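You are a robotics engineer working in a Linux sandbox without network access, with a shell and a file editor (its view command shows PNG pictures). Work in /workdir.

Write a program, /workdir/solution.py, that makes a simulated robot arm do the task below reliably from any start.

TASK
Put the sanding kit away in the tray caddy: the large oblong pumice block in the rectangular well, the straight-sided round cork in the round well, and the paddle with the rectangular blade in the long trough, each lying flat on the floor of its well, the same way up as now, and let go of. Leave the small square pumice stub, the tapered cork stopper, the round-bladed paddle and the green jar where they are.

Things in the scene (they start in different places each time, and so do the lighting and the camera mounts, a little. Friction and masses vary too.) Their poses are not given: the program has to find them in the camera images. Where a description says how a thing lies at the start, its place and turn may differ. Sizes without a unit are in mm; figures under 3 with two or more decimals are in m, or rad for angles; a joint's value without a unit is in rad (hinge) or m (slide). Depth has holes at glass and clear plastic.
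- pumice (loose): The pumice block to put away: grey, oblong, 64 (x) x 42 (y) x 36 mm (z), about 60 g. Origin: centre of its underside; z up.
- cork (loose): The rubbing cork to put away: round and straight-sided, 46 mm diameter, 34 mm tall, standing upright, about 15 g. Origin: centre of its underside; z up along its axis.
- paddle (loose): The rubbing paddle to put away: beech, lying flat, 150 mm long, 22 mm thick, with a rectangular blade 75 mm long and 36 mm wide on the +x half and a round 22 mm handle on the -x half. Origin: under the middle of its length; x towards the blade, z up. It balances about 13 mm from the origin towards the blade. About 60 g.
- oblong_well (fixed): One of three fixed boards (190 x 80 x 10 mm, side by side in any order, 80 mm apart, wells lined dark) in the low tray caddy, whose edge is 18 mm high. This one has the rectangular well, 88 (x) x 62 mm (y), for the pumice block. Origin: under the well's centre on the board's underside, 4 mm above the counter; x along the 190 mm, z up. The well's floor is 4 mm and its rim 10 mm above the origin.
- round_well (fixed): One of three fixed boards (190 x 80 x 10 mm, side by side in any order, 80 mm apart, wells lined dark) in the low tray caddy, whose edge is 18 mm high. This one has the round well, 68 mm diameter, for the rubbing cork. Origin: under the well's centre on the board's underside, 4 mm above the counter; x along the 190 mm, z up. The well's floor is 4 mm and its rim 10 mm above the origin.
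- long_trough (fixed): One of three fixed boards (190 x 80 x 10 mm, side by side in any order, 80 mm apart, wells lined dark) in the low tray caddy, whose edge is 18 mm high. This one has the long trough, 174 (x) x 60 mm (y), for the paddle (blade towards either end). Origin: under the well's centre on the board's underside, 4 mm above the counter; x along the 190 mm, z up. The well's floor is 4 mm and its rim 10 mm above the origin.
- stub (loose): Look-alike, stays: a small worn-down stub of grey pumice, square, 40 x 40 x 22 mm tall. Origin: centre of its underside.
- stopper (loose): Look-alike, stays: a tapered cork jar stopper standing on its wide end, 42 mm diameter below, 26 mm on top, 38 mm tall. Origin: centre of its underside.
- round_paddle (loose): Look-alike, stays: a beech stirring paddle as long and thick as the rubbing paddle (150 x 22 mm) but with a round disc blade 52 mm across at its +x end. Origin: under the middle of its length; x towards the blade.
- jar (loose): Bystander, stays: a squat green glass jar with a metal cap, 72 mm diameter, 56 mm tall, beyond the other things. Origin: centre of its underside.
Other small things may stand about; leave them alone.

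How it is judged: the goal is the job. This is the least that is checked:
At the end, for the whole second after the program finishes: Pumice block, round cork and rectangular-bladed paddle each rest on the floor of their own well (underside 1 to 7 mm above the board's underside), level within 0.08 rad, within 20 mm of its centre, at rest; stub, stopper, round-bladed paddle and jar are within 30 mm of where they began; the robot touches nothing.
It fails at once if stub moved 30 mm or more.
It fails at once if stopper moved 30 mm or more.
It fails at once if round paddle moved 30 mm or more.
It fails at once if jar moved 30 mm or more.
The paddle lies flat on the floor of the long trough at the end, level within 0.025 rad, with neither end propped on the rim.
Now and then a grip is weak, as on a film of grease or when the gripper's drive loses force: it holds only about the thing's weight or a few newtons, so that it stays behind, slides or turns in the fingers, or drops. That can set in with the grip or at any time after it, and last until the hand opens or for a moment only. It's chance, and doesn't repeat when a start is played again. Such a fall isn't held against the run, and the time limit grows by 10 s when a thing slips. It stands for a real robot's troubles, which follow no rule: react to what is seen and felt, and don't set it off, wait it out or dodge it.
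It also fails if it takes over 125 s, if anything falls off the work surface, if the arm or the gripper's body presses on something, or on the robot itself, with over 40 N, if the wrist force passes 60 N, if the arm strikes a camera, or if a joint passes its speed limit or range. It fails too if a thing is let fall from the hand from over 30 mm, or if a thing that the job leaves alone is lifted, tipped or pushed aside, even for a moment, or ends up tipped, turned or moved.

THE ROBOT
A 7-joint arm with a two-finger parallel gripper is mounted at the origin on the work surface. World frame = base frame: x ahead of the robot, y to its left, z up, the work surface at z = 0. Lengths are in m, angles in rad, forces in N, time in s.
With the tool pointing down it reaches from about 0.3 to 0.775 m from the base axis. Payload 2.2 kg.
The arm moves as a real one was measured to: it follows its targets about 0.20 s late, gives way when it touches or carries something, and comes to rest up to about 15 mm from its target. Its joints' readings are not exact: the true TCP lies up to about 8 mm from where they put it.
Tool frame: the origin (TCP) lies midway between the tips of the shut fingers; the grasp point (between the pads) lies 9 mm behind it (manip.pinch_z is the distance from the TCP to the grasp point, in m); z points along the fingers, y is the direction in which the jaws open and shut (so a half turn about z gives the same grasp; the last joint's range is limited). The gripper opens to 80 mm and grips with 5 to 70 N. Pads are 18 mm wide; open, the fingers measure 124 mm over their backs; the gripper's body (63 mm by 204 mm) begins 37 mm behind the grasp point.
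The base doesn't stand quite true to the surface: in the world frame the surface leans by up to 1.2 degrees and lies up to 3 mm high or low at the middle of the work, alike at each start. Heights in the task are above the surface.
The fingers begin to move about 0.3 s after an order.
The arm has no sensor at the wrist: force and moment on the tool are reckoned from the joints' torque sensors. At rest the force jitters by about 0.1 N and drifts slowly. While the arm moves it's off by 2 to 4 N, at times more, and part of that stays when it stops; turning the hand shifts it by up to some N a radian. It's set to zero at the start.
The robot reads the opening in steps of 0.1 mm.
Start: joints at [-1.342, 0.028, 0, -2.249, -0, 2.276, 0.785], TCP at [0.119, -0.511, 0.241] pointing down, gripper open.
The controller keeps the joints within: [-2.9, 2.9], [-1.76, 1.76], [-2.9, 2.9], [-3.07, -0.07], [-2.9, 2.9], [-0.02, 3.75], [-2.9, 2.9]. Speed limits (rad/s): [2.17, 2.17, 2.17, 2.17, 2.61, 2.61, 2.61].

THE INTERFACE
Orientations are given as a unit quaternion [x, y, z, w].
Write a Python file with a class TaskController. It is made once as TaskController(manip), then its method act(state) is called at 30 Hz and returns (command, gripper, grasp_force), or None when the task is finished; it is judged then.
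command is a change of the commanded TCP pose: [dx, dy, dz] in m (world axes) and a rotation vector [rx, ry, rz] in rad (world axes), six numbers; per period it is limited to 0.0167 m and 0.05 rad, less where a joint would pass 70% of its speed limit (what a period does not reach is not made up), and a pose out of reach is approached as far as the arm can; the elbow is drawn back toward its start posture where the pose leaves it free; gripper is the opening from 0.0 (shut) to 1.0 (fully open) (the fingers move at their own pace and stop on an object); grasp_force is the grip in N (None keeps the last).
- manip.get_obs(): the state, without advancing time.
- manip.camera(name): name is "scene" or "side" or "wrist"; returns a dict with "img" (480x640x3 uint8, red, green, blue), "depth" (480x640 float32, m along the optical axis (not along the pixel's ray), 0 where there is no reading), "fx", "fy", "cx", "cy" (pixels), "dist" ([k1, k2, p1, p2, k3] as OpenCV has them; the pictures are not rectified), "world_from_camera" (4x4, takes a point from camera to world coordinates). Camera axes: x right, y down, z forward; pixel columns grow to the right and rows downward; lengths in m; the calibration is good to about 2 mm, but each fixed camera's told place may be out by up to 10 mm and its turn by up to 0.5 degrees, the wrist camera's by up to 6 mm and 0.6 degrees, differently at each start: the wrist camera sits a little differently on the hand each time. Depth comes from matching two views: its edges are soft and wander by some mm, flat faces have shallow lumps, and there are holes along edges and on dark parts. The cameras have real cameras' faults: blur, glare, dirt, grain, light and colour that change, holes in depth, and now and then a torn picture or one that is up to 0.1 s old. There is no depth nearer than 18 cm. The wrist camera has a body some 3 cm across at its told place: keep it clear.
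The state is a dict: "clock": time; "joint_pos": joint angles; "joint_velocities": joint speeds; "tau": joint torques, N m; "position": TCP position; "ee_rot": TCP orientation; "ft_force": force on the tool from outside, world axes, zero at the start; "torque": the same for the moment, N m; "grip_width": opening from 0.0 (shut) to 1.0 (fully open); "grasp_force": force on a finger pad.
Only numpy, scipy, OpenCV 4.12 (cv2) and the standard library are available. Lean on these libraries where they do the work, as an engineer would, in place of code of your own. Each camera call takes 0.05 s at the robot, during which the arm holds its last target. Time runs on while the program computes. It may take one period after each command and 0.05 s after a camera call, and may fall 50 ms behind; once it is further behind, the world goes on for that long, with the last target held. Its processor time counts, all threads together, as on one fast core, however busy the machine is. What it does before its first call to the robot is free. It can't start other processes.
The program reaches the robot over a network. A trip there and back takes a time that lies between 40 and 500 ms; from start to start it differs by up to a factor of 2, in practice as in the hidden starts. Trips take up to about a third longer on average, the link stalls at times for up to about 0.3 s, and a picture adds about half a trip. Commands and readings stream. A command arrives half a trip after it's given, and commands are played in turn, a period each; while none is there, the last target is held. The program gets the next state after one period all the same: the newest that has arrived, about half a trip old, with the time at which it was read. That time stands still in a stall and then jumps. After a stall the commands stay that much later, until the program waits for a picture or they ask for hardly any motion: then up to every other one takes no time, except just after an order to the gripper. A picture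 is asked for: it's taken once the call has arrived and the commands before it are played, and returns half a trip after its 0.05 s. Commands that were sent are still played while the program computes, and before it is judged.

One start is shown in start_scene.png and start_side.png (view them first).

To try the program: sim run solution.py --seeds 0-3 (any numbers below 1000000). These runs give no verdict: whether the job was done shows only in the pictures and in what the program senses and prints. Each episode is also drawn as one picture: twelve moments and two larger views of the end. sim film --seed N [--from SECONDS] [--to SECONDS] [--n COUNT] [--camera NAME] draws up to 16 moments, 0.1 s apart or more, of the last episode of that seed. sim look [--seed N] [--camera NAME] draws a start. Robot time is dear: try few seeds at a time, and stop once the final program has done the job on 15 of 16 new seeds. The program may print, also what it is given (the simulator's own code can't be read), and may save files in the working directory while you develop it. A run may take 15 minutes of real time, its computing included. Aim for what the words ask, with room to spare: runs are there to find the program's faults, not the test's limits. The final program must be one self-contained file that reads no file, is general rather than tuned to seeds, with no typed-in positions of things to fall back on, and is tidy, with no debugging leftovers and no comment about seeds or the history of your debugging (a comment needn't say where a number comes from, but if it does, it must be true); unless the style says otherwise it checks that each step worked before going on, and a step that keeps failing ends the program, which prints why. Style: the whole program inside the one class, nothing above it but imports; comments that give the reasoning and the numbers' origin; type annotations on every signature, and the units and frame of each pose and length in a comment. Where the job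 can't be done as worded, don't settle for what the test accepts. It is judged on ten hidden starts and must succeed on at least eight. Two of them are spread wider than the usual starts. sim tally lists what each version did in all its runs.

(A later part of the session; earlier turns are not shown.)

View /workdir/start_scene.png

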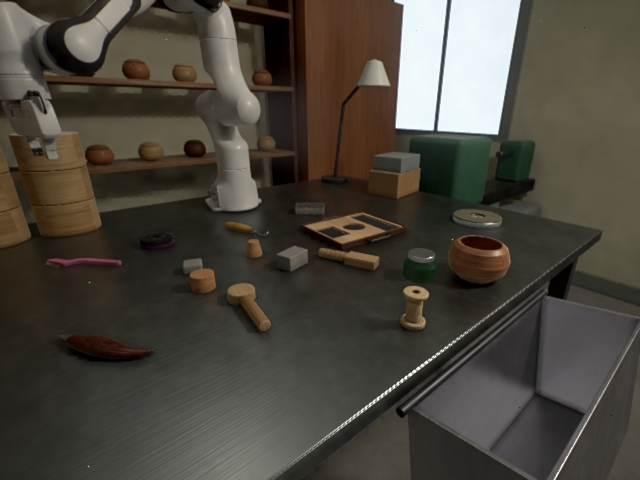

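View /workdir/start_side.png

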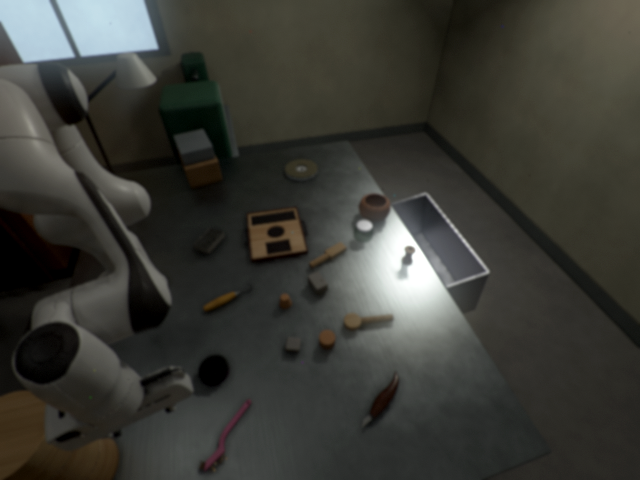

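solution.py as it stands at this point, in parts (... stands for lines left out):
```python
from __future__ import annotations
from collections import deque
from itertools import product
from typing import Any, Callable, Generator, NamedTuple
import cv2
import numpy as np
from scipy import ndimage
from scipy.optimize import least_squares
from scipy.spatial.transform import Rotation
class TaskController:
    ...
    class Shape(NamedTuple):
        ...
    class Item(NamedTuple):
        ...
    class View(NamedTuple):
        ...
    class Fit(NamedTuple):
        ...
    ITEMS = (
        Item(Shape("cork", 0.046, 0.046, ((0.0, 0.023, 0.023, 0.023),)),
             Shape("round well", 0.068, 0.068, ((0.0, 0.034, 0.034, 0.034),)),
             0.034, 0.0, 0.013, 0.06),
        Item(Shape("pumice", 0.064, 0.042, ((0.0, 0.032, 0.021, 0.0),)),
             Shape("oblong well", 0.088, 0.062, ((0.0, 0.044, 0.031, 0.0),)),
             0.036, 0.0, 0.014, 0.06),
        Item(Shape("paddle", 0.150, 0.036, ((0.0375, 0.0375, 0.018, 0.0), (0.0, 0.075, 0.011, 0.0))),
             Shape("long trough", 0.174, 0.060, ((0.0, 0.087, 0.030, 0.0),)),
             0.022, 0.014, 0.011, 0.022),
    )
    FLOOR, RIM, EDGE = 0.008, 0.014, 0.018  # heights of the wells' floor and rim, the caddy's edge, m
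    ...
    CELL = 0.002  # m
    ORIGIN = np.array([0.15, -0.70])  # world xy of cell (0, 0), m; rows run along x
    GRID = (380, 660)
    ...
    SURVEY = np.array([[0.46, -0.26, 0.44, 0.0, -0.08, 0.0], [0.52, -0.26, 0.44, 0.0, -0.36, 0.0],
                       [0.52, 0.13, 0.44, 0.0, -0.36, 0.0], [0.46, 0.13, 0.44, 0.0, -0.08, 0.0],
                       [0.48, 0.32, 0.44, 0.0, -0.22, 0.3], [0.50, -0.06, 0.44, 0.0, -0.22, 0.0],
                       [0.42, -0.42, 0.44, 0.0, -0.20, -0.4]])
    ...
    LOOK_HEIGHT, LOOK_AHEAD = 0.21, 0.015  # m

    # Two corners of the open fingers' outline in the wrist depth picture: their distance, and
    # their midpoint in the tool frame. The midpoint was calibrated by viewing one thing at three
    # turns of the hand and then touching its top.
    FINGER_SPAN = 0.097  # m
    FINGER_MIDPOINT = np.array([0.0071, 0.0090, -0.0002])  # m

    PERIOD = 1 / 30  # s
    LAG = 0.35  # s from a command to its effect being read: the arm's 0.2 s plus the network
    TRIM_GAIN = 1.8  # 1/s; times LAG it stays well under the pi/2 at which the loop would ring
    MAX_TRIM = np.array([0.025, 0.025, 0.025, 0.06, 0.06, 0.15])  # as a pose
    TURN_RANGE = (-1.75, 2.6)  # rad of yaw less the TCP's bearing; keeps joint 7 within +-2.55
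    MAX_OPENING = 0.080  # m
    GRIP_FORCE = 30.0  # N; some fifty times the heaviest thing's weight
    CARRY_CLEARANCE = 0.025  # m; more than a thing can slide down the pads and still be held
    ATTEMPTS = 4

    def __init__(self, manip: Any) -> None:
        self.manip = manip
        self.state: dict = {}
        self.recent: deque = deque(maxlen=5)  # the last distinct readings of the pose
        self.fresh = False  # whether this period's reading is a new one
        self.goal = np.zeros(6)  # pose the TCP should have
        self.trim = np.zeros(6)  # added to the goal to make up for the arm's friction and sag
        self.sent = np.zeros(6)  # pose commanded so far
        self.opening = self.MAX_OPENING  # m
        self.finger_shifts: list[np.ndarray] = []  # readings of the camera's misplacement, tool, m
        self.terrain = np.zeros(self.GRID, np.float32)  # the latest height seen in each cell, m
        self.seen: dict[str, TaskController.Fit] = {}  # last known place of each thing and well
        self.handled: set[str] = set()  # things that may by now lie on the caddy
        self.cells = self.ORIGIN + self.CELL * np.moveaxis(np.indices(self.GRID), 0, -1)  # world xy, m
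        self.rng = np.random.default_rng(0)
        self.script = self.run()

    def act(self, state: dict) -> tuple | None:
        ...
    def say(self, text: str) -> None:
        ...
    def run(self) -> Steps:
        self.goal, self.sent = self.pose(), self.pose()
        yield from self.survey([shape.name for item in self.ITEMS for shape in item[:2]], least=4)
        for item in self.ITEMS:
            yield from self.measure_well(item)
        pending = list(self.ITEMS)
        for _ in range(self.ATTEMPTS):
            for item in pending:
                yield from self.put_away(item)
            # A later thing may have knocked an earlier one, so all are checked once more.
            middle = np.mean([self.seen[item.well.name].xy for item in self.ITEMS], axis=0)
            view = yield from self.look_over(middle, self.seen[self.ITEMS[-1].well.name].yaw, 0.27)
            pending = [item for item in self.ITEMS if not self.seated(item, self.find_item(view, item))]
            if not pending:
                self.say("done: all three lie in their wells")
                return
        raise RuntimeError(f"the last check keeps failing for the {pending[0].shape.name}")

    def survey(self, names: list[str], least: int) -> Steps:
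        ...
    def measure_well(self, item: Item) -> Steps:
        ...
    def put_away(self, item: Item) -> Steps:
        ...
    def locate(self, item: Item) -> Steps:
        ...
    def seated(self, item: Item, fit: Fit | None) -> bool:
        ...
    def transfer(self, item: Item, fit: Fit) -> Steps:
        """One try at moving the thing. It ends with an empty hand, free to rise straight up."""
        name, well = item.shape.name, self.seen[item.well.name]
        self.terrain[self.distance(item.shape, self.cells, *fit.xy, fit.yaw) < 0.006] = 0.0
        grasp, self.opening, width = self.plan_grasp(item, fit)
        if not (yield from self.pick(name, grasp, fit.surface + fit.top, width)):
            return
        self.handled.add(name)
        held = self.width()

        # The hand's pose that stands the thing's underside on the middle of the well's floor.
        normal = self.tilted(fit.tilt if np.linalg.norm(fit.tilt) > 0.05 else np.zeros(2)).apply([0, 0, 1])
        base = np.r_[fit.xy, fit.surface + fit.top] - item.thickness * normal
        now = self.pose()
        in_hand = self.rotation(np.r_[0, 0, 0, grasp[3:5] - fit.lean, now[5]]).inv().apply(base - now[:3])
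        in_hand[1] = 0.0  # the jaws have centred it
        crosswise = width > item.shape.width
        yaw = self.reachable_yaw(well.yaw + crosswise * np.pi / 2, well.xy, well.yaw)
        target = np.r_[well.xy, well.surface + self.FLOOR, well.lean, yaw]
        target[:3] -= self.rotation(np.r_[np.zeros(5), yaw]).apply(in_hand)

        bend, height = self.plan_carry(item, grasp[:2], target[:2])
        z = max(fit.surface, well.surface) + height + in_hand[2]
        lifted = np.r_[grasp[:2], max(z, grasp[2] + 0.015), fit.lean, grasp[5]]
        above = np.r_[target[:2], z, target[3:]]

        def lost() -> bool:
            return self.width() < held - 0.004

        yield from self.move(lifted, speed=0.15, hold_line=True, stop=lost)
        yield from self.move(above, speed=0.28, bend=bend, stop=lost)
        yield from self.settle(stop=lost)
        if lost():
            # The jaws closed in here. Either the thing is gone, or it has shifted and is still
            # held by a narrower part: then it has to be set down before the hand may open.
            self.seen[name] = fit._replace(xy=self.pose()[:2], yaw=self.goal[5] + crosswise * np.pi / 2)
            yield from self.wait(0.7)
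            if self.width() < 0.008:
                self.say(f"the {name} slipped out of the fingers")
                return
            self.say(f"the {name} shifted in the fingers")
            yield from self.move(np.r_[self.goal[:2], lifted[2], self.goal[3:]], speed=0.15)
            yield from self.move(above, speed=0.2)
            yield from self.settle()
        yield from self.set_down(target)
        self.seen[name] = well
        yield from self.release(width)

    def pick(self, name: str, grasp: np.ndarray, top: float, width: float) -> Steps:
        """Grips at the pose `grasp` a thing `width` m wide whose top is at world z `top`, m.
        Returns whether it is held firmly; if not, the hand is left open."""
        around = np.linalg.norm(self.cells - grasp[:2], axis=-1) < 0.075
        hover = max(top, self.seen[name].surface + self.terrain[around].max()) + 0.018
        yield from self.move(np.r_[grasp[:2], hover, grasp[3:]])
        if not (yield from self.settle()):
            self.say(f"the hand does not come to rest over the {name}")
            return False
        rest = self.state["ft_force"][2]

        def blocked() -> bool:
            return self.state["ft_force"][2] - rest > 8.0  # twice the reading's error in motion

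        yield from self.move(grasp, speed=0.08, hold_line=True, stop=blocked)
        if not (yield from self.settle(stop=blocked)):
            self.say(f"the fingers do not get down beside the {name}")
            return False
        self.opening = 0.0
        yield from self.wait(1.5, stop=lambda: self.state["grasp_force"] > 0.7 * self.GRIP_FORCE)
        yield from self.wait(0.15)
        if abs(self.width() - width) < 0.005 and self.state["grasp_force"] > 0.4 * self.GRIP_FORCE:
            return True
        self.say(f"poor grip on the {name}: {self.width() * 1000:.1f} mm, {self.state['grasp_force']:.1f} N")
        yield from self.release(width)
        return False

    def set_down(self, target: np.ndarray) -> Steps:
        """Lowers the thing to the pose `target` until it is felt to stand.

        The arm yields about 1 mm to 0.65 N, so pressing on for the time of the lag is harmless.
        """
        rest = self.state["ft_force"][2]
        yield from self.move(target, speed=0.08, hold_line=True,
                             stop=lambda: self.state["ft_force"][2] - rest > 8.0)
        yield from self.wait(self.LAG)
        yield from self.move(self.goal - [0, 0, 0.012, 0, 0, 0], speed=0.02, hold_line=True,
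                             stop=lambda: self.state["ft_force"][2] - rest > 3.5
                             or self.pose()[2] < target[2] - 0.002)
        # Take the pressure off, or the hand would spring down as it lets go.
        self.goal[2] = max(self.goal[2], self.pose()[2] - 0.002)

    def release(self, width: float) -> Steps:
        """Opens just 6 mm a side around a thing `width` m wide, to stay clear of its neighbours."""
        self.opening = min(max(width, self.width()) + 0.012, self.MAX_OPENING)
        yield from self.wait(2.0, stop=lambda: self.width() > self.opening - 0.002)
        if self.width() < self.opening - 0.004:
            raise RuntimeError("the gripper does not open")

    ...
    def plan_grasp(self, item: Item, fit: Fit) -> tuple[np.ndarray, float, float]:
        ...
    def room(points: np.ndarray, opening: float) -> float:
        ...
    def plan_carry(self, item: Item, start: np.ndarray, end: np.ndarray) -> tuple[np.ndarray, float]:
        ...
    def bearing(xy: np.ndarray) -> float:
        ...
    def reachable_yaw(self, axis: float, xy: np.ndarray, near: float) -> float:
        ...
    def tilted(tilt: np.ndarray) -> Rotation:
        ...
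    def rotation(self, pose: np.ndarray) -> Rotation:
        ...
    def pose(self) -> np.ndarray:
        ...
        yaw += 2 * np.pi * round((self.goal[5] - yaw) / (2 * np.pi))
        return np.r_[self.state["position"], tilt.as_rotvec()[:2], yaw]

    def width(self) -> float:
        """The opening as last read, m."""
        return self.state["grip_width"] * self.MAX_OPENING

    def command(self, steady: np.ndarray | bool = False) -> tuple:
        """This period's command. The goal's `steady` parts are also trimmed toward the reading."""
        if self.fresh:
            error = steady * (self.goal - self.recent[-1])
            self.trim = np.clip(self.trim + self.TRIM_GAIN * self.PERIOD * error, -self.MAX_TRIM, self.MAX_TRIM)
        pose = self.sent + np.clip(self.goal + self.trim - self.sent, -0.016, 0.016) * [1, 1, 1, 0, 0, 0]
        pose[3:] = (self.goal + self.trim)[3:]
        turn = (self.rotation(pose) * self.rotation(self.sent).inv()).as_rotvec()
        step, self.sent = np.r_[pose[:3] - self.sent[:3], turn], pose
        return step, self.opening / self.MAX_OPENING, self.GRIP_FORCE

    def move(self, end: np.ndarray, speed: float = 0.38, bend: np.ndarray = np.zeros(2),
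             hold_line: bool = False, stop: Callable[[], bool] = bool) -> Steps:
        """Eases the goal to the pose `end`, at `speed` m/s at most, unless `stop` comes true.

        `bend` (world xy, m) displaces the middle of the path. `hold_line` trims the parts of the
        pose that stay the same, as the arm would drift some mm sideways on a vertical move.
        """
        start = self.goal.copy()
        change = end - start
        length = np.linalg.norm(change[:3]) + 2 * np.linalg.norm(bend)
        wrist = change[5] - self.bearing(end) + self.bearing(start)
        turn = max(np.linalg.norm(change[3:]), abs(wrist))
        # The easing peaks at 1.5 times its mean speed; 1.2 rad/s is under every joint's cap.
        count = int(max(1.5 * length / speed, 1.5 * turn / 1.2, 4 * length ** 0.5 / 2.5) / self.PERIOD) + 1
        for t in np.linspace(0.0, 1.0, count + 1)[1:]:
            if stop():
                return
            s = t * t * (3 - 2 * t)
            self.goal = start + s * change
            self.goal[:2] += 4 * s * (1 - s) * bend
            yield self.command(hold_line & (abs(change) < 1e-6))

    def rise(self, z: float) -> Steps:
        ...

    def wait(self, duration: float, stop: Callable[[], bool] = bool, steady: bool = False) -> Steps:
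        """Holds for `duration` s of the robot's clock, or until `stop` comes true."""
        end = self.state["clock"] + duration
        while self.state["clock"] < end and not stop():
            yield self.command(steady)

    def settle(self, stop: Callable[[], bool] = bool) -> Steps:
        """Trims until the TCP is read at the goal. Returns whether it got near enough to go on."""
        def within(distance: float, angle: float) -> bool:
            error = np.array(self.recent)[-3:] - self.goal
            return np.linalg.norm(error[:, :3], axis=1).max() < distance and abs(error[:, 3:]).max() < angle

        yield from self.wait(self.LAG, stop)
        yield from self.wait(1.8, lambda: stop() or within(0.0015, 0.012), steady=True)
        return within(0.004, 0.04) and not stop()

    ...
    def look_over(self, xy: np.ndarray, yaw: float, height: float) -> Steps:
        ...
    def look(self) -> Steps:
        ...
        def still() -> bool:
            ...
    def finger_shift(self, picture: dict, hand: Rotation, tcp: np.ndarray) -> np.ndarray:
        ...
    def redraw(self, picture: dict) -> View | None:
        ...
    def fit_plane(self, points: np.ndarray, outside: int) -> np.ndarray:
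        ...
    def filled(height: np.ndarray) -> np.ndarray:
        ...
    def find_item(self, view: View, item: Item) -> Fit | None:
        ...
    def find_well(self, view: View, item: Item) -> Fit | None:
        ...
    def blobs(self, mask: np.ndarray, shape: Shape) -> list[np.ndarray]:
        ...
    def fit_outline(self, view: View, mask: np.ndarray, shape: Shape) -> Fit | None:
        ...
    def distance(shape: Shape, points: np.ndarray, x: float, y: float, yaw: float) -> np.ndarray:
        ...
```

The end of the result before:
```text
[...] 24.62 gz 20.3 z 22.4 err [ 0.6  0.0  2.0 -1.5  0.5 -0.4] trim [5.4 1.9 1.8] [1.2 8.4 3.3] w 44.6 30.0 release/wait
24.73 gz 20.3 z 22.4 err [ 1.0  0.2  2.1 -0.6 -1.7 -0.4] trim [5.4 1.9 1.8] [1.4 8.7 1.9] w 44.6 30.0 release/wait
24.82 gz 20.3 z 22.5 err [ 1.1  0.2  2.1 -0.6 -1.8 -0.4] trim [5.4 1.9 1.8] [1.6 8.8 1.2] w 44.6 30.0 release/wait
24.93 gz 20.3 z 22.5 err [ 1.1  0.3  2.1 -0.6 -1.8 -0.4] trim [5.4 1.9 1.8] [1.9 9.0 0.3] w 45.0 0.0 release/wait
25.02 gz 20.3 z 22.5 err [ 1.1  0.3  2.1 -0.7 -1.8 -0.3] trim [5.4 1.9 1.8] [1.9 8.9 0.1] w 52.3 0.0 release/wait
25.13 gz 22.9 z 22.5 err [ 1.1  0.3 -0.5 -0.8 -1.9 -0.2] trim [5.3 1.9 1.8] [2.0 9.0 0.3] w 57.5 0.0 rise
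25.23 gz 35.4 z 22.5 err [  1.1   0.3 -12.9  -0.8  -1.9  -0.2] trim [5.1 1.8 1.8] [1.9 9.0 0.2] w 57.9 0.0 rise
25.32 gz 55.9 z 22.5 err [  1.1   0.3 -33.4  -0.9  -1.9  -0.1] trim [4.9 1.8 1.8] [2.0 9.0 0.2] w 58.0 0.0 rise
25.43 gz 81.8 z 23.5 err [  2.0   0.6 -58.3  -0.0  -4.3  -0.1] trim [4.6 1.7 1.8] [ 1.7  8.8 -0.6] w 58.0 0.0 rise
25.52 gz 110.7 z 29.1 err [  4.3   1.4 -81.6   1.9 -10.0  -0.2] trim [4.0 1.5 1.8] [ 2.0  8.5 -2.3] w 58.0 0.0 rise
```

```bash
cd /workdir; cat > idf.py <<'E'
import pickle,glob,sys,numpy as np
from scipy.spatial.transform import Rotation as R
np.set_printoptions(precision=2,suppress=True,linewidth=200)
DH=[(0,.333,0),(0,0,-1),(0,.316,1),(.0825,0,1),(-.0825,.384,-1),(0,0,1),(.088,0,1)]
def jac(q,tcp):
    T=np.eye(4);J=[]
    for (a,d,al),t in zip(DH,q):
        al*=np.pi/2;c,s,ca,sa=np.cos(t),np.sin(t),np.cos(al),np.sin(al)
        T=T@np.array([[c,-s,0,a],[s*ca,c*ca,-sa,-d*sa],[s*sa,c*sa,ca,d*ca],[0,0,0,1]])
        J.append(np.r_[np.cross(T[:3,2],tcp-T[:3,3]),T[:3,2]])
    return np.array(J).T,T
for f in sorted(glob.glob('data/r_*.pkl')):
    log=pickle.load(open(f,'rb'))[1]
    t=np.array([s['clock'] for s in log]);q=np.array([s['joint_pos'] for s in log]);qd=np.array([s['joint_velocities'] for s in log])
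    P=np.array([s['pose'] for s in log]);S=np.array([s['goal']+s['trim'] for s in log])
    Js=np.array([jac(s['joint_pos'],s['position'])[0] for s in log]); T=jac(q[500],P[500,:3])[1]; print(f,T[:3,:3].T@(P[500,:3]-T[:3,3])*1e3)
    W=np.array([1,1,1,.2,.2,.2])
    free=np.array([('release' not in s['tag']) and s['pose'][2]>0.03 for s in log])
    # slow samples: the command moved little in the last 0.6 s
    slow=np.array([i>20 and np.ptp(S[i-18:i+1]*W,axis=0).max()<0.002 for i in range(len(t))])&free
    for eps in (0.0005,0.001,0.002,0.004,0.008,0.016):
        s=np.zeros_like(q)
        for i in range(1,len(t)): s[i]=np.clip(s[i-1]+(q[i]-q[i-1])/eps,-1,1)
        e=(np.roll(S,9,0)-P)*W
        A=np.concatenate([Js*s[:,None,:],Js],2)*W[None,:,None]
        x=np.linalg.lstsq(A[slow].reshape(-1,14),e[slow].ravel(),rcond=1e-3)[0]
        print(eps,slow.sum(),x[:7]*1e3,x[7:]*1e3,'raw',e[slow].std(0)*1e3,'res',(e[slow]-A[slow]@x).std(0)*1e3)
E
python idf.py
```

```text
data/r_1799219063.193.pkl [ -0.   -0.  219.2]
0.0005 125 [ 0.39  2.14 -0.35  4.38  4.27  7.7  10.67] [ 2.    0.77 -2.1   7.98 -1.7  -7.46  1.6 ] raw [3.05 1.67 1.4  2.1  2.05 2.12] res [2.3  1.27 1.67 2.   1.38 0.81]
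0.001 125 [ 0.38  2.07 -0.37  4.35  4.17  7.74 10.63] [ 2.05  0.8  -2.15  7.96 -1.73 -7.42  1.6 ] raw [3.05 1.67 1.4  2.1  2.05 2.12] res [2.31 1.27 1.68 2.01 1.38 0.81]
0.002 125 [-0.16  3.8  -0.84  5.71  3.98  8.37 10.5 ] [ 2.53 -0.34 -2.51  7.01 -1.64 -6.96  1.56] raw [3.05 1.67 1.4  2.1  2.05 2.12] res [2.17 1.25 1.66 2.01 1.35 0.81]
0.004 125 [-2.17  4.78 -3.02  6.64  4.58 10.06 10.69] [ 4.99 -0.94 -4.94  7.09 -0.16 -6.33  1.32] raw [3.05 1.67 1.4  2.1  2.05 2.12] res [2.17 1.23 1.68 1.95 1.23 0.97]
0.008 125 [-1.63  4.36 -3.11  6.56  4.05 11.95  9.48] [ 6.58 -0.68 -6.5   7.57 -0.33 -5.9   2.7 ] raw [3.05 1.67 1.4  2.1  2.05 2.12] res [2.35 1.15 1.71 1.93 1.04 1.33]
0.016 125 [-0.46  3.1  -2.31  5.6   3.52 11.39  8.49] [ 6.87  1.4  -6.47  8.42 -0.77 -7.05  3.53] raw [3.05 1.67 1.4  2.1  2.05 2.12] res [2.7  1.13 1.62 1.9  1.17 1.53]
data/r_1799219074.312.pkl [ -0.   -0.  219.2]
0.0005 187 [-2.    1.63 -2.51  3.86  5.11  5.   11.24] [-0.25 -0.96 -0.64  5.67  1.63 -7.74 -1.56] raw [2.87 2.05 1.63 1.91 2.38 2.22] res [2.54 1.49 1.54 1.68 1.65 0.72]
0.001 187 [-2.01  1.61 -2.52  3.79  4.95  4.94 11.21] [-0.38 -0.92 -0.51  5.76  1.51 -7.66 -1.57] raw [2.87 2.05 1.63 1.91 2.38 2.22] res [2.57 1.49 1.53 1.7  1.69 0.73]
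0.002 187 [-2.51  2.04 -3.07  3.94  4.87  4.57 11.15] [-0.54 -1.02 -0.41  5.99  1.32 -8.15 -1.48] raw [2.87 2.05 1.63 1.91 2.38 2.22] res [2.61 1.47 1.41 1.7  1.73 0.77]
0.004 187 [-2.41  2.17 -3.11  3.48  5.98  4.42 11.66] [ 1.21 -0.9  -2.14  6.91  2.34 -8.64 -1.54] raw [2.87 2.05 1.63 1.91 2.38 2.22] res [2.73 1.54 1.21 1.6  1.77 0.86]
0.008 187 [-1.99  3.68 -2.99  4.31  5.84  5.58 11.86] [ 3.72 -1.81 -4.41  6.82  2.71 -8.15 -1.58] raw [2.87 2.05 1.63 1.91 2.38 2.22] res [2.69 1.63 1.24 1.56 1.72 0.94]
0.016 187 [-0.88  2.18 -2.21  3.57  5.67  8.09 12.27] [ 4.66 -1.17 -4.9   7.13  2.29 -6.21 -1.89] raw [2.87 2.05 1.63 1.91 2.38 2.22] res [2.68 1.76 1.65 1.59 1.59 1.08]
```

```bash
cd /workdir; cat > idf2.py <<'E'
exec(open('idf.py').read().split('for f in')[0])
from scipy.signal import savgol_filter
from scipy.optimize import least_squares
W=np.array([1,1,1,.2,.2,.2])
for f in sorted(glob.glob('data/r_*.pkl')):
    log=pickle.load(open(f,'rb'))[1]
    t=np.array([s['clock'] for s in log]);q=np.array([s['joint_pos'] for s in log]);qd=np.array([s['joint_velocities'] for s in log])
    P=np.array([s['pose'] for s in log]);S=np.array([s['goal']+s['trim'] for s in log])
    Js=np.array([jac(s['joint_pos'],s['position'])[0] for s in log])
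    V=savgol_filter(S,5,2,deriv=1,axis=0)*30
    free=np.array([('release' not in s['tag']) and s['pose'][2]>0.027 for s in log])
    # residual across the direction of travel only, so that delay doesn't matter
    vel=np.einsum('nij,nj->ni',Js,qd)*W; sp=np.linalg.norm(vel,axis=1)
    u=vel/np.maximum(sp,1e-9)[:,None]*(sp>0.015)[:,None]
    Pr=np.eye(6)-u[:,:,None]*u[:,None,:]
    e=np.zeros_like(S)
    for i in range(25,len(t)):
        if sp[i]>0.015:
            k=np.linspace(i-22,i-3,96); c=np.array([np.interp(k,np.arange(i-25,i+1),S[i-25:i+1,j]) for j in range(6)]).T
            d=(c-P[i])*W; e[i]=d[np.argmin(abs(d@u[i])+1e-4*abs(k-i+10))]
        else: e[i]=(S[i-8]-P[i])*W
    e=np.einsum('nij,nj->ni',Pr,e); m=free&(sp<0.2)&(np.arange(len(t))>25)
    print(f,m.sum(),'raw',e[m].std(0)*1e3)
    for name,K in [('joint',None),('400',400),('750',750)]:
      for eps in (0.001,0.004):
        s=np.zeros_like(q)
        for i in range(1,len(t)): s[i]=np.clip(s[i-1]+(q[i]-q[i-1])/eps,-1,1)
        C=Js if K is None else Js@np.linalg.inv(np.einsum('nji,j,njk->nik',Js,np.r_[[K]*3,[15]*3],Js)+np.diag([40,30,50,25,35,25,10]))
        A=Pr@(np.concatenate([C*s[:,None,:],C,C*qd[:,None,:]],2)*W[None,:,None])
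        A2=A[m].reshape(-1,21);y=e[m].ravel();w=np.ones(len(y))
        for _ in range(5):
            x=np.linalg.lstsq(A2*w[:,None],y*w,rcond=1e-4)[0]; w=1/np.sqrt(np.maximum(abs(y-A2@x),0.001))
        sc=1e3 if K is None else 1
        print(name,eps,x[:7]*sc,x[7:14]*sc,x[14:],'res',(e[m]-A[m]@x).std(0)*1e3)
E
python idf2.py
```

```text
data/r_1799219063.193.pkl 1233 raw [4.01 2.97 3.22 1.93 2.1  2.27]
joint 0.001 [ 1.05  1.76 -0.53  3.32  6.48  5.07 11.39] [ 4.61  1.07 -4.81  7.87 -0.6  -8.05 -0.14] [0.12 0.23 0.14 0.21 0.18 0.27 0.13] res [2.82 2.05 2.56 1.62 1.44 1.56]
joint 0.004 [ 1.03  0.74 -0.92  1.86  6.2   5.13 11.44] [ 6.42  1.9  -6.37  9.08  0.05 -8.23 -0.48] [0.14 0.26 0.16 0.23 0.22 0.29 0.15] res [3.   2.07 2.58 1.59 1.43 1.52]
400 0.001 [ 0.26  0.33 -0.05  0.89  0.61  0.45  0.33] [ 0.13 -0.74 -0.39  0.44  0.08  0.08 -0.04] [1.11 8.51 5.52 2.3  2.1  0.67 0.62] res [2.07 1.91 2.23 1.3  1.22 1.51]
400 0.004 [ 0.2   0.41 -0.27  0.75  0.58  0.46  0.34] [ 0.19 -0.79 -0.43  0.55  0.12  0.08 -0.05] [2.22 8.11 8.24 3.07 2.59 0.69 0.66] res [2.3  1.91 2.31 1.26 1.19 1.48]
750 0.001 [ 0.35  0.41 -0.18  1.15  0.58  0.47  0.33] [ 0.1  -1.33 -0.54  0.95  0.1   0.31 -0.05] [-0.65 11.97  3.55  0.77  1.58  0.31  0.32] res [2.16 1.94 2.14 1.3  1.4  1.52]
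750 0.004 [ 0.32  0.47 -0.51  1.03  0.55  0.46  0.34] [ 0.14 -1.39 -0.55  1.04  0.13  0.31 -0.06] [ 0.31 11.63  8.27  1.44  2.07  0.43  0.33] res [2.39 1.93 2.2  1.27 1.3  1.48]
data/r_1799219074.312.pkl 1421 raw [4.03 4.31 4.27 1.81 2.62 2.19]
joint 0.001 [-0.41  2.34 -1.97  4.18  5.22  5.3  10.22] [ 4.31 -2.58 -3.79  3.74  1.99 -3.87 -0.89] [0.12 0.24 0.15 0.21 0.23 0.28 0.14] res [2.94 3.95 3.43 1.56 1.65 1.26]
joint 0.004 [-0.81  2.37 -2.34  3.42  4.97  5.02  9.93] [ 5.45 -2.85 -4.7   4.25  2.18 -4.31 -0.66] [0.16 0.27 0.19 0.25 0.27 0.32 0.18] res [3.13 3.93 3.45 1.56 1.67 1.31]
400 0.001 [ 0.28  0.52 -0.05  0.73  0.56  0.54  0.32] [ 0.09 -0.89 -0.1   0.57  0.13  0.19 -0.02] [0.4  6.9  5.27 2.8  3.03 0.4  0.46] res [2.39 3.92 3.48 1.12 1.26 1.2 ]
400 0.004 [ 0.18  0.57 -0.18  0.64  0.55  0.52  0.31] [ 0.14 -0.93 -0.12  0.61  0.16  0.19 -0.02] [1.88 6.64 7.14 3.59 2.86 0.48 0.51] res [2.62 3.9  3.53 1.11 1.23 1.25]
750 0.001 [ 0.52  0.68 -0.09  0.92  0.56  0.55  0.32] [ 0.12 -1.52 -0.18  1.14  0.14  0.42 -0.02] [-3.12  9.43  1.92  1.13  2.65 -0.16  0.26] res [2.45 3.91 3.42 1.18 1.43 1.2 ]
750 0.004 [ 0.46  0.74 -0.22  0.8   0.56  0.53  0.32] [ 0.18 -1.58 -0.19  1.21  0.17  0.41 -0.02] [-1.88  9.06  4.8   2.13  2.57 -0.03  0.29] res [2.66 3.91 3.46 1.15 1.35 1.25]
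```

```bash
cd /workdir; python - <<'E'
s=open('solution.py').read()
def rep(a,b):
    global s
    assert s.count(a)==1,a
    s=s.replace(a,b)
rep('''    PERIOD = 1 / 30  # s
''','''    # The arm's links (a Franka Panda's), each as modified DH a (m), d (m) and alpha (rad).
    LINKS = np.array([[0, 0.333, 0], [0, 0, -1], [0, 0.316, 1], [0.0825, 0, 1],
                      [-0.0825, 0.384, -1], [0, 0, 1], [0.088, 0, 1]]) * [1, 1, np.pi / 2]
    # The arm follows its target as if on springs at the TCP and at the joints, against dry
    # friction. Left alone, that throws the hand 10 mm sideways whenever it turns from down to up.
    # The frictions are fitted to logged tracking errors for these assumed springs, and rounded
    # down, since making up for too much would set the arm hunting.
    TCP_SPRINGS = np.diag([400.0, 400.0, 400.0, 15.0, 15.0, 15.0])  # N/m, N m/rad
    JOINT_SPRINGS = np.diag([40.0, 30.0, 50.0, 25.0, 35.0, 25.0, 10.0])  # N m/rad
    FRICTION = np.array([0.2, 0.4, 0.0, 0.7, 0.5, 0.45, 0.3])  # N m
    REVERSAL = 0.003  # rad of a joint's travel over which its friction is taken to build up

    PERIOD = 1 / 30  # s
''')
rep('''        self.trim = np.zeros(6)  # added to the goal to make up for the arm's friction and sag
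''','''        self.trim = np.zeros(6)  # added to the goal to make up for the error that is read
        self.aim = np.zeros(6)  # goal plus trim, as of the last period
        self.sliding = np.zeros(7)  # which way each joint was last asked to go, -1 to 1
''')
rep("self.goal, self.sent = self.pose(), self.pose()","self.goal, self.aim, self.sent = self.pose(), self.pose(), self.pose()")
a=s.index("        pose = self.sent + np.clip("); b=s.index("        turn = (self.rotation(pose) *")
s=s[:a]+'''        aim, jacobian = self.goal + self.trim, self.jacobian()
        self.sliding = np.clip(self.sliding + np.linalg.pinv(jacobian) @ (aim - self.aim) / self.REVERSAL, -1, 1)
        self.aim = aim
        stiffness = jacobian.T @ self.TCP_SPRINGS @ jacobian + self.JOINT_SPRINGS
        wanted = aim + jacobian @ np.linalg.solve(stiffness, self.FRICTION * self.sliding) - self.sent
        # What the interface would cut off is kept for the next period.
        pose = self.sent + wanted / max(1.0, np.linalg.norm(wanted[:3]) / 0.016, np.linalg.norm(wanted[3:]) / 0.048)
'''+s[b:]
rep('''    def command(self, steady''','''    def jacobian(self) -> np.ndarray:
        """The TCP's velocity and turn rate (world; m/s, rad/s) for 1 rad/s of each joint."""
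        turn, origin, axes, origins = np.eye(3), np.zeros(3), [], []
        twists = Rotation.from_euler("XZ", np.c_[self.LINKS[:, 2], self.state["joint_pos"]]).as_matrix()
        for (a, d, _), twist in zip(self.LINKS, twists):
            origin = origin + a * turn[:, 0]
            turn = turn @ twist
            origin = origin + d * turn[:, 2]
            axes.append(turn[:, 2])
            origins.append(origin)
        return np.c_[np.cross(axes, self.state["position"] - np.array(origins)), axes].T

    def command(self, steady''')
a=s.index("        yield from self.move(lifted, speed=0.15, hold_line=True"); b=s.index("    def pick(")
s=s[:a]+'''        def weak() -> bool:
            return lost() or self.state["grasp_force"] < self.WEAK_FORCE

        yield from self.move(lifted, speed=0.10, hold_line=True, stop=weak)
        if weak():
            # Still over the spot it came from: better to put it back and grip again than to travel.
            self.say(f"the grip on the {name} gave way in the lift")
            yield from self.wait(0.5)
            if self.width() > self.EMPTY:
                yield from self.set_down(grasp)
                yield from self.release(width)
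            return
        yield from self.move(above, speed=0.28, bend=bend, stop=lost)
        yield from self.settle(0.005, stop=lost)
        if lost():
            # The jaws closed in here. Either the thing is gone, or it has shifted and is still
            # held by a narrower part: then it has to be set down before the hand may open.
            self.seen[name] = fit._replace(xy=self.pose()[:2], yaw=self.goal[5] + crosswise * np.pi / 2)
            yield from self.wait(0.5)
            if self.width() < self.EMPTY:
                self.say(f"the {name} slipped out of the fingers")
                return
            self.say(f"the {name} shifted in the fingers")
            yield from self.move(above, speed=0.2)
            yield from self.settle(0.005)
        # The fine aim is taken just over the caddy's edge, with the joints already on their way down.
        self.seen[name] = well
        yield from self.move(target + [0, 0, 0.013, 0, 0, 0], speed=0.10, hold_line=True)
        yield from self.settle(stop=self.pressing(5.0))
        if self.width() < self.EMPTY:
            self.say(f"the {name} slipped out over its well")
            return
        yield from self.set_down(target)
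        yield from self.release(width)

'''+s[b:]
a=s.index('''        rest = self.state["ft_force"][2]

        def blocked'''); b=s.index("        yield from self.move(grasp, speed=0.08")
s=s[:a]+"        blocked = self.pressing(8.0)\n"+s[b:]
rep('''self.state["grasp_force"] > 0.4 * self.GRIP_FORCE:''','''self.state["grasp_force"] > self.WEAK_FORCE:''')
rep('''    CARRY_CLEARANCE =''','''    WEAK_FORCE = 10.0  # N; less than this is a failing grip
    EMPTY = 0.010  # m; jaws nearer than this hold nothing, the thinnest part being 22 mm
    CARRY_CLEARANCE =''')
a=s.index('''        rest = self.state["ft_force"][2]
        yield from self.move(target'''); b=s.index("    def release(")
s=s[:a]+'''        touching = self.pressing(3.5)
        yield from self.move(target, speed=0.05, hold_line=True, stop=self.pressing(8.0))
        yield from self.wait(self.LAG, stop=touching)
        yield from self.move(self.goal - [0, 0, 0.010, 0, 0, 0], speed=0.02, hold_line=True,
                             stop=lambda: touching() or self.pose()[2] < target[2] - 0.001)
        # Held up well short of the target, the hand would spring down as it lets go.
        self.goal[2] = max(self.goal[2], self.pose()[2] - 0.006)

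    def pressing(self, force: float) -> Callable[[], bool]:
        """A test for `force` N more push from below than now; the reading itself drifts by 2 to 4 N."""
        rest = self.state["ft_force"][2]
        return lambda: self.state["ft_force"][2] - rest > force

'''+s[b:]
rep('''    def settle(self, stop: Callable[[], bool] = bool) -> Steps:
        """Trims until the TCP is read at the goal. Returns whether it got near enough to go on."""''','''    def settle(self, tolerance: float = 0.0015, stop: Callable[[], bool] = bool) -> Steps:
        """Trims until the TCP is read within `tolerance` m of the goal.
        Returns whether it got near enough to go on."""''')
rep("within(0.0015, 0.012), steady=True)\n        return within(0.004, 0.04)","within(tolerance, 8 * tolerance), steady=True)\n        return within(tolerance + 0.003, 0.04)")
rep("4 * length ** 0.5 / 2.5)","2.0 * length ** 0.5)")
open('solution.py','w').write(s)
E
cat > met.py <<'E'
import pickle,sys,numpy as np,itertools
np.set_printoptions(precision=1,suppress=True,linewidth=200)
for f in sys.argv[1:]:
    log=pickle.load(open(f,'rb'))[1]; print(f)
    t=np.array([s['clock'] for s in log]);P=np.array([s['pose'] for s in log]);G=np.array([s['goal'] for s in log])
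    low=P[:,2]<0.05
    for k,g in itertools.groupby(range(len(t)),key=lambda i:(low[i],log[i]['tag'].replace('transfer/','').split('/')[0])):
        g=list(g)
        if k[0]: print(f"   {k[1]} {t[g[0]]:.1f} +{t[g[-1]]-t[g[0]]:.1f} lat {np.linalg.norm((P-G)[g,:2],axis=1).max()*1e3:.1f}",end=';')
        elif k[1]=='rise': print()
E
cat solution.py tail.py > dev.py; sim run dev.py --seeds 2-4; python met.py $(ls data/r_* | tail -3)
```

```text
seed 2: ran (87.95 s, 1.23 s of it while the program computed)
  peaks (forces smoothed over 0.04 s; joint_speed as a share of its limit): {'wrist_N': 5.48, 'joint_speed': 0.43}
  printed:
    [ 17.4 s] grasp [ 0.496 -0.369  0.014 -0.019 -0.017 -0.153] (0.07, 0.046) fit [ 0.496 -0.369] 1.00 top 0.0342 [ 0.002 -0.006]
    [ 23.5 s] carry [-0.016 -0.116] 0.049 w 0.0446 F 30.0
    [ 31.7 s] target [ 0.5773  0.2121  0.0225 -0.0008 -0.028  -0.153 ] F [-1.3 -0.  -0.3]
    [ 33.2 s] release pose [ 0.5748  0.2116  0.0227 -0.0045 -0.0251 -0.148 ] F [-3.6 -0.2  4.2] gf 30.0
    [ 36.0 s] the cork lies in its well, 2.7 mm off centre, tilted 0.001 rad
    [ 39.5 s] grasp [ 0.391 -0.352  0.014 -0.019 -0.018  0.307] (0.066, 0.042) fit [ 0.391 -0.352] 1.00 top 0.0362 [-0.007 -0.003]
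    [ 44.3 s] carry [-0.105  0.173] 0.068 w 0.0416 F 30.0
    [ 45.1 s] the grip on the pumice gave way in the lift
    [ 48.1 s] the pumice is not in its well yet, trying again
    [ 48.1 s] grasp [ 0.388 -0.359  0.014 -0.019 -0.018  0.02 ] (0.066, 0.042) fit [ 0.388 -0.359] 1.00 top 0.0361 [ 0.    -0.002]
    [ 52.8 s] carry [-0.106  0.175] 0.068 w 0.0416 F 29.9
    [ 62.9 s] target [ 0.5882  0.2921  0.025   0.0008 -0.0284 -0.1458] F [-0.2  0.3 -1. ]
    [ 64.4 s] release pose [ 0.5864  0.2912  0.0253 -0.0012 -0.0264 -0.1466] F [ 0.  -1.8  4.8] gf 29.9
    [ 67.0 s] the pumice lies in its well, 3.0 mm off centre, tilted 0.005 rad
    [ 70.2 s] grasp [ 0.598 -0.161  0.013 -0.012 -0.02  -1.178] (0.06, 0.036) fit [ 0.604 -0.174] 0.98 top 0.0218 [0.005 0.005]
    [ 74.5 s] carry [ 0.01  -0.059] 0.069 w 0.0356 F 30.0
    [ 81.2 s] target [ 0.5488  0.135   0.0211 -0.0035 -0.0276 -0.1474] F [-0.3  0.9 -1.2]
    [ 82.0 s] release pose [ 0.5481  0.1352  0.0205 -0.0065 -0.0278 -0.1417] F [-8.3 -1.1 21.8] gf 30.1
    [ 84.8 s] the paddle lies in its well, 3.1 mm off centre, tilted 0.007 rad
    [ 86.4 s] done: all three lie in their wells
    /workdir/data/r_1799219369.289.pkl
seed 3: ran (71.01 s, 1.02 s of it while the program computed)
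  peaks (forces smoothed over 0.04 s; joint_speed as a share of its limit): {'wrist_N': 6.06, 'joint_speed': 0.46}
  printed:
    [ 16.4 s] grasp [ 0.529 -0.49   0.013 -0.012 -0.012  0.053] (0.07, 0.046) fit [ 0.529 -0.49 ] 1.00 top 0.0344 [ 0.001 -0.005]
    [ 22.1 s] carry [-0.133 -0.163] 0.044 w 0.0446 F 30.0
    [ 30.5 s] target [ 0.4169  0.2015  0.0203  0.01   -0.0246  0.0527] F [-1.9 -0.6 -1.2]
    [ 31.8 s] release pose [ 0.4166  0.2023  0.0203  0.0092 -0.0271  0.0584] F [-2.4 -0.9  2.3] gf 30.0
    [ 34.4 s] the cork lies in its well, 2.6 mm off centre, tilted 0.005 rad
    [ 36.9 s] grasp [ 0.516 -0.213  0.014 -0.006 -0.018  0.102] (0.066, 0.042) fit [ 0.516 -0.213] 1.00 top 0.0364 [-0.004 -0.003]
    [ 41.6 s] carry [0.025 0.007] 0.069 w 0.0416 F 30.0
    [ 47.6 s] target [ 0.4204  0.1204  0.0202  0.0067 -0.0245  0.0529] F [-2.1 -2.2 -1.8]
    [ 48.4 s] release pose [ 0.4188  0.12    0.0203  0.0055 -0.0236  0.0538] F [-1.4 -1.5  2.6] gf 30.0
    [ 51.0 s] the pumice lies in its well, 2.3 mm off centre, tilted 0.003 rad
    [ 53.7 s] grasp [ 0.621 -0.184  0.012 -0.005 -0.027 -0.92 ] (0.06, 0.036) fit [ 0.613 -0.173] 1.00 top 0.0219 [-0.012 -0.004]
    [ 58.1 s] carry [-0.037  0.045] 0.071 w 0.0356 F 30.0
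    [ 64.3 s] target [ 0.4368  0.0405  0.0171  0.0041 -0.0241  0.0529] F [-3.6 -0.4 -1.2]
    [ 65.7 s] release pose [ 0.436   0.0409  0.0164  0.0041 -0.025   0.0477] F [-5.5 -1.5  2.6] gf 30.0
    [ 68.2 s] the paddle lies in its well, 2.1 mm off centre, tilted 0.013 rad
    [ 69.5 s] done: all three lie in their wells
    /workdir/data/r_1799219328.433.pkl
seed 4: ran (87.25 s, 1.09 s of it while the program computed)
  peaks (forces smoothed over 0.04 s; joint_speed as a share of its limit): {'wrist_N': 5.74, 'joint_speed': 0.36}
  printed:
    [ 16.7 s] grasp [ 0.519 -0.064  0.013 -0.002 -0.023 -0.14 ] (0.07, 0.046) fit [ 0.519 -0.064] 1.00 top 0.0344 [ 0.011 -0.006]
    [ 22.4 s] carry [0. 0.] 0.045 w 0.0447 F 18.8
    [ 26.3 s] target [ 0.4565  0.2071  0.0199  0.0087 -0.0251 -0.1401] F [ 6.5  0.  -0.1]
    [ 27.7 s] release pose [ 0.4564  0.2068  0.0189  0.0082 -0.0273 -0.139 ] F [5.3 0.7 3.2] gf 14.7
    [ 30.4 s] the cork lies in its well, 2.9 mm off centre, tilted 0.010 rad
    [ 33.2 s] grasp [ 0.435 -0.274  0.012 -0.01  -0.017 -0.063] (0.066, 0.042) fit [ 0.435 -0.274] 1.00 top 0.0364 [ 0.    -0.001]
    [ 38.6 s] carry [ 0.134 -0.139] 0.068 w 0.0416 F 30.0
    [ 48.4 s] target [ 0.4821  0.3659  0.0215  0.0132 -0.0252 -0.1422] F [ 4.6 -1.4 -0.5]
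    [ 50.0 s] release pose [ 0.4791  0.3651  0.022   0.0091 -0.0217 -0.141 ] F [ 5.8 -2.5  7.4] gf 30.0
    [ 52.9 s] the pumice lies in its well, 2.6 mm off centre, tilted 0.006 rad
    [ 56.2 s] grasp [ 0.679 -0.17   0.012 -0.007 -0.028 -1.489] (0.06, 0.036) fit [ 0.68  -0.184] 0.97 top 0.0219 [ 0.008 -0.005]
    [ 61.1 s] carry [ 0.01  -0.108] 0.083 w 0.0356 F 30.0
    [ 61.2 s] the grip on the paddle gave way in the lift
    [ 61.8 s] target [ 0.6793 -0.1697  0.0119 -0.0074 -0.0277 -1.4888] F [0.3 1.5 0.7]
    [ 62.8 s] release pose [ 0.6798 -0.1698  0.0104 -0.0075 -0.0282 -1.49  ] F [0.3 1.3 1.7] gf 1.5
    [ 65.7 s] the paddle is not in its well yet, trying again
    [ 65.7 s] grasp [ 0.675 -0.17   0.012 -0.007 -0.028 -1.483] (0.06, 0.036) fit [ 0.676 -0.184] 1.00 top 0.0220 [0.007 0.004]
    [ 70.5 s] carry [ 0.01  -0.108] 0.083 w 0.0356 F 30.0
    [ 79.8 s] target [ 0.455   0.2884  0.018   0.0113 -0.0251 -0.1431] F [ 5.6 -1.3 -0.5]
    [ 81.4 s] release pose [ 0.4526  0.2875  0.019   0.0102 -0.0234 -0.1455] F [ 4.  -2.3  0.2] gf 30.0
    [ 84.5 s] the paddle lies in its well, 5.2 mm off centre, tilted 0.008 rad
    [ 85.7 s] done: all three lie in their wells
    /workdir/data/r_1799219363.815.pkl
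seed 2 drawn, picture: /workdir/pics/film_9_2.png
seed 3 drawn, picture: /workdir/pics/film_9_3.png
seed 4 drawn, picture: /workdir/pics/film_9_4.png
3 run
data/r_1799219328.433.pkl
   pick 17.4 +0.6 lat 4.8;   pick 19.7 +2.4 lat 6.5;   move 22.1 +0.8 lat 9.7;   move 23.5 +3.1 lat 65.5;   settle 29.6 +0.9 lat 4.3;   set_down 30.5 +1.2 lat 2.6;   release 31.8 +0.5 lat 0.9;   rise 32.3 +0.6 lat 7.5;
   pick 38.1 +0.3 lat 15.3;   pick 39.8 +1.7 lat 3.0;   move 41.6 +0.9 lat 7.4;   settle 46.5 +1.1 lat 2.7;   set_down 47.6 +0.7 lat 1.7;   release 48.4 +0.6 lat 1.6;   rise 49.0 +0.6 lat 5.7;
   pick 54.7 +3.4 lat 17.2;   move 58.1 +0.9 lat 7.6;   settle 63.0 +1.3 lat 3.1;   set_down 64.3 +1.3 lat 2.5;   release 65.7 +0.6 lat 1.1;   rise 66.3 +0.6 lat 7.0;
data/r_1799219363.815.pkl
   pick 17.8 +0.6 lat 7.3;   pick 19.9 +2.4 lat 6.0;   move 22.4 +0.9 lat 25.3;   move 23.8 +0.3 lat 88.7;   settle 25.4 +0.9 lat 3.7;   set_down 26.3 +1.4 lat 1.5;   release 27.7 +0.6 lat 2.9;   rise 28.3 +0.6 lat 7.3;
   pick 36.4 +2.1 lat 3.7;   move 38.6 +1.1 lat 7.7;   settle 46.5 +1.9 lat 4.4;   set_down 48.4 +1.5 lat 4.3;   release 50.0 +0.7 lat 3.1;   rise 50.7 +0.7 lat 4.7;
   pick 57.3 +3.8 lat 8.3;   move 61.1 +0.0 lat 1.1;   wait 61.2 +0.5 lat 1.1;   set_down 61.8 +1.0 lat 1.1;   release 62.8 +0.6 lat 1.3;   rise 63.4 +0.6 lat 8.2;
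   pick 66.8 +3.7 lat 11.9;   move 70.5 +0.9 lat 7.7;   settle 77.8 +2.0 lat 2.7;   set_down 79.8 +1.5 lat 3.0;   release 81.4 +0.7 lat 2.7;   rise 82.1 +0.8 lat 5.1;
data/r_1799219369.289.pkl
   pick 18.5 +0.4 lat 5.9;   pick 21.0 +2.5 lat 7.7;   move 23.5 +1.0 lat 9.2;   settle 29.7 +2.0 lat 4.8;   set_down 31.7 +1.5 lat 3.3;   release 33.2 +0.6 lat 2.5;   rise 33.9 +0.6 lat 2.8;
   pick 42.5 +1.7 lat 3.4;   move 44.3 +0.8 lat 5.6;   wait 45.1 +0.2 lat 7.5;
   pick 49.3 +0.3 lat 12.4;   pick 51.0 +1.7 lat 3.7;   move 52.8 +0.9 lat 7.0;   settle 60.8 +2.1 lat 4.9;   set_down 62.9 +1.5 lat 3.0;   release 64.4 +0.6 lat 2.0;   rise 65.0 +0.5 lat 3.4;
   pick 71.2 +3.3 lat 9.7;   move 74.5 +0.9 lat 7.5;   settle 79.8 +1.3 lat 4.1;   set_down 81.2 +0.7 lat 0.8;   release 82.0 +0.6 lat 0.9;   rise 82.6 +0.6 lat 6.4;
```

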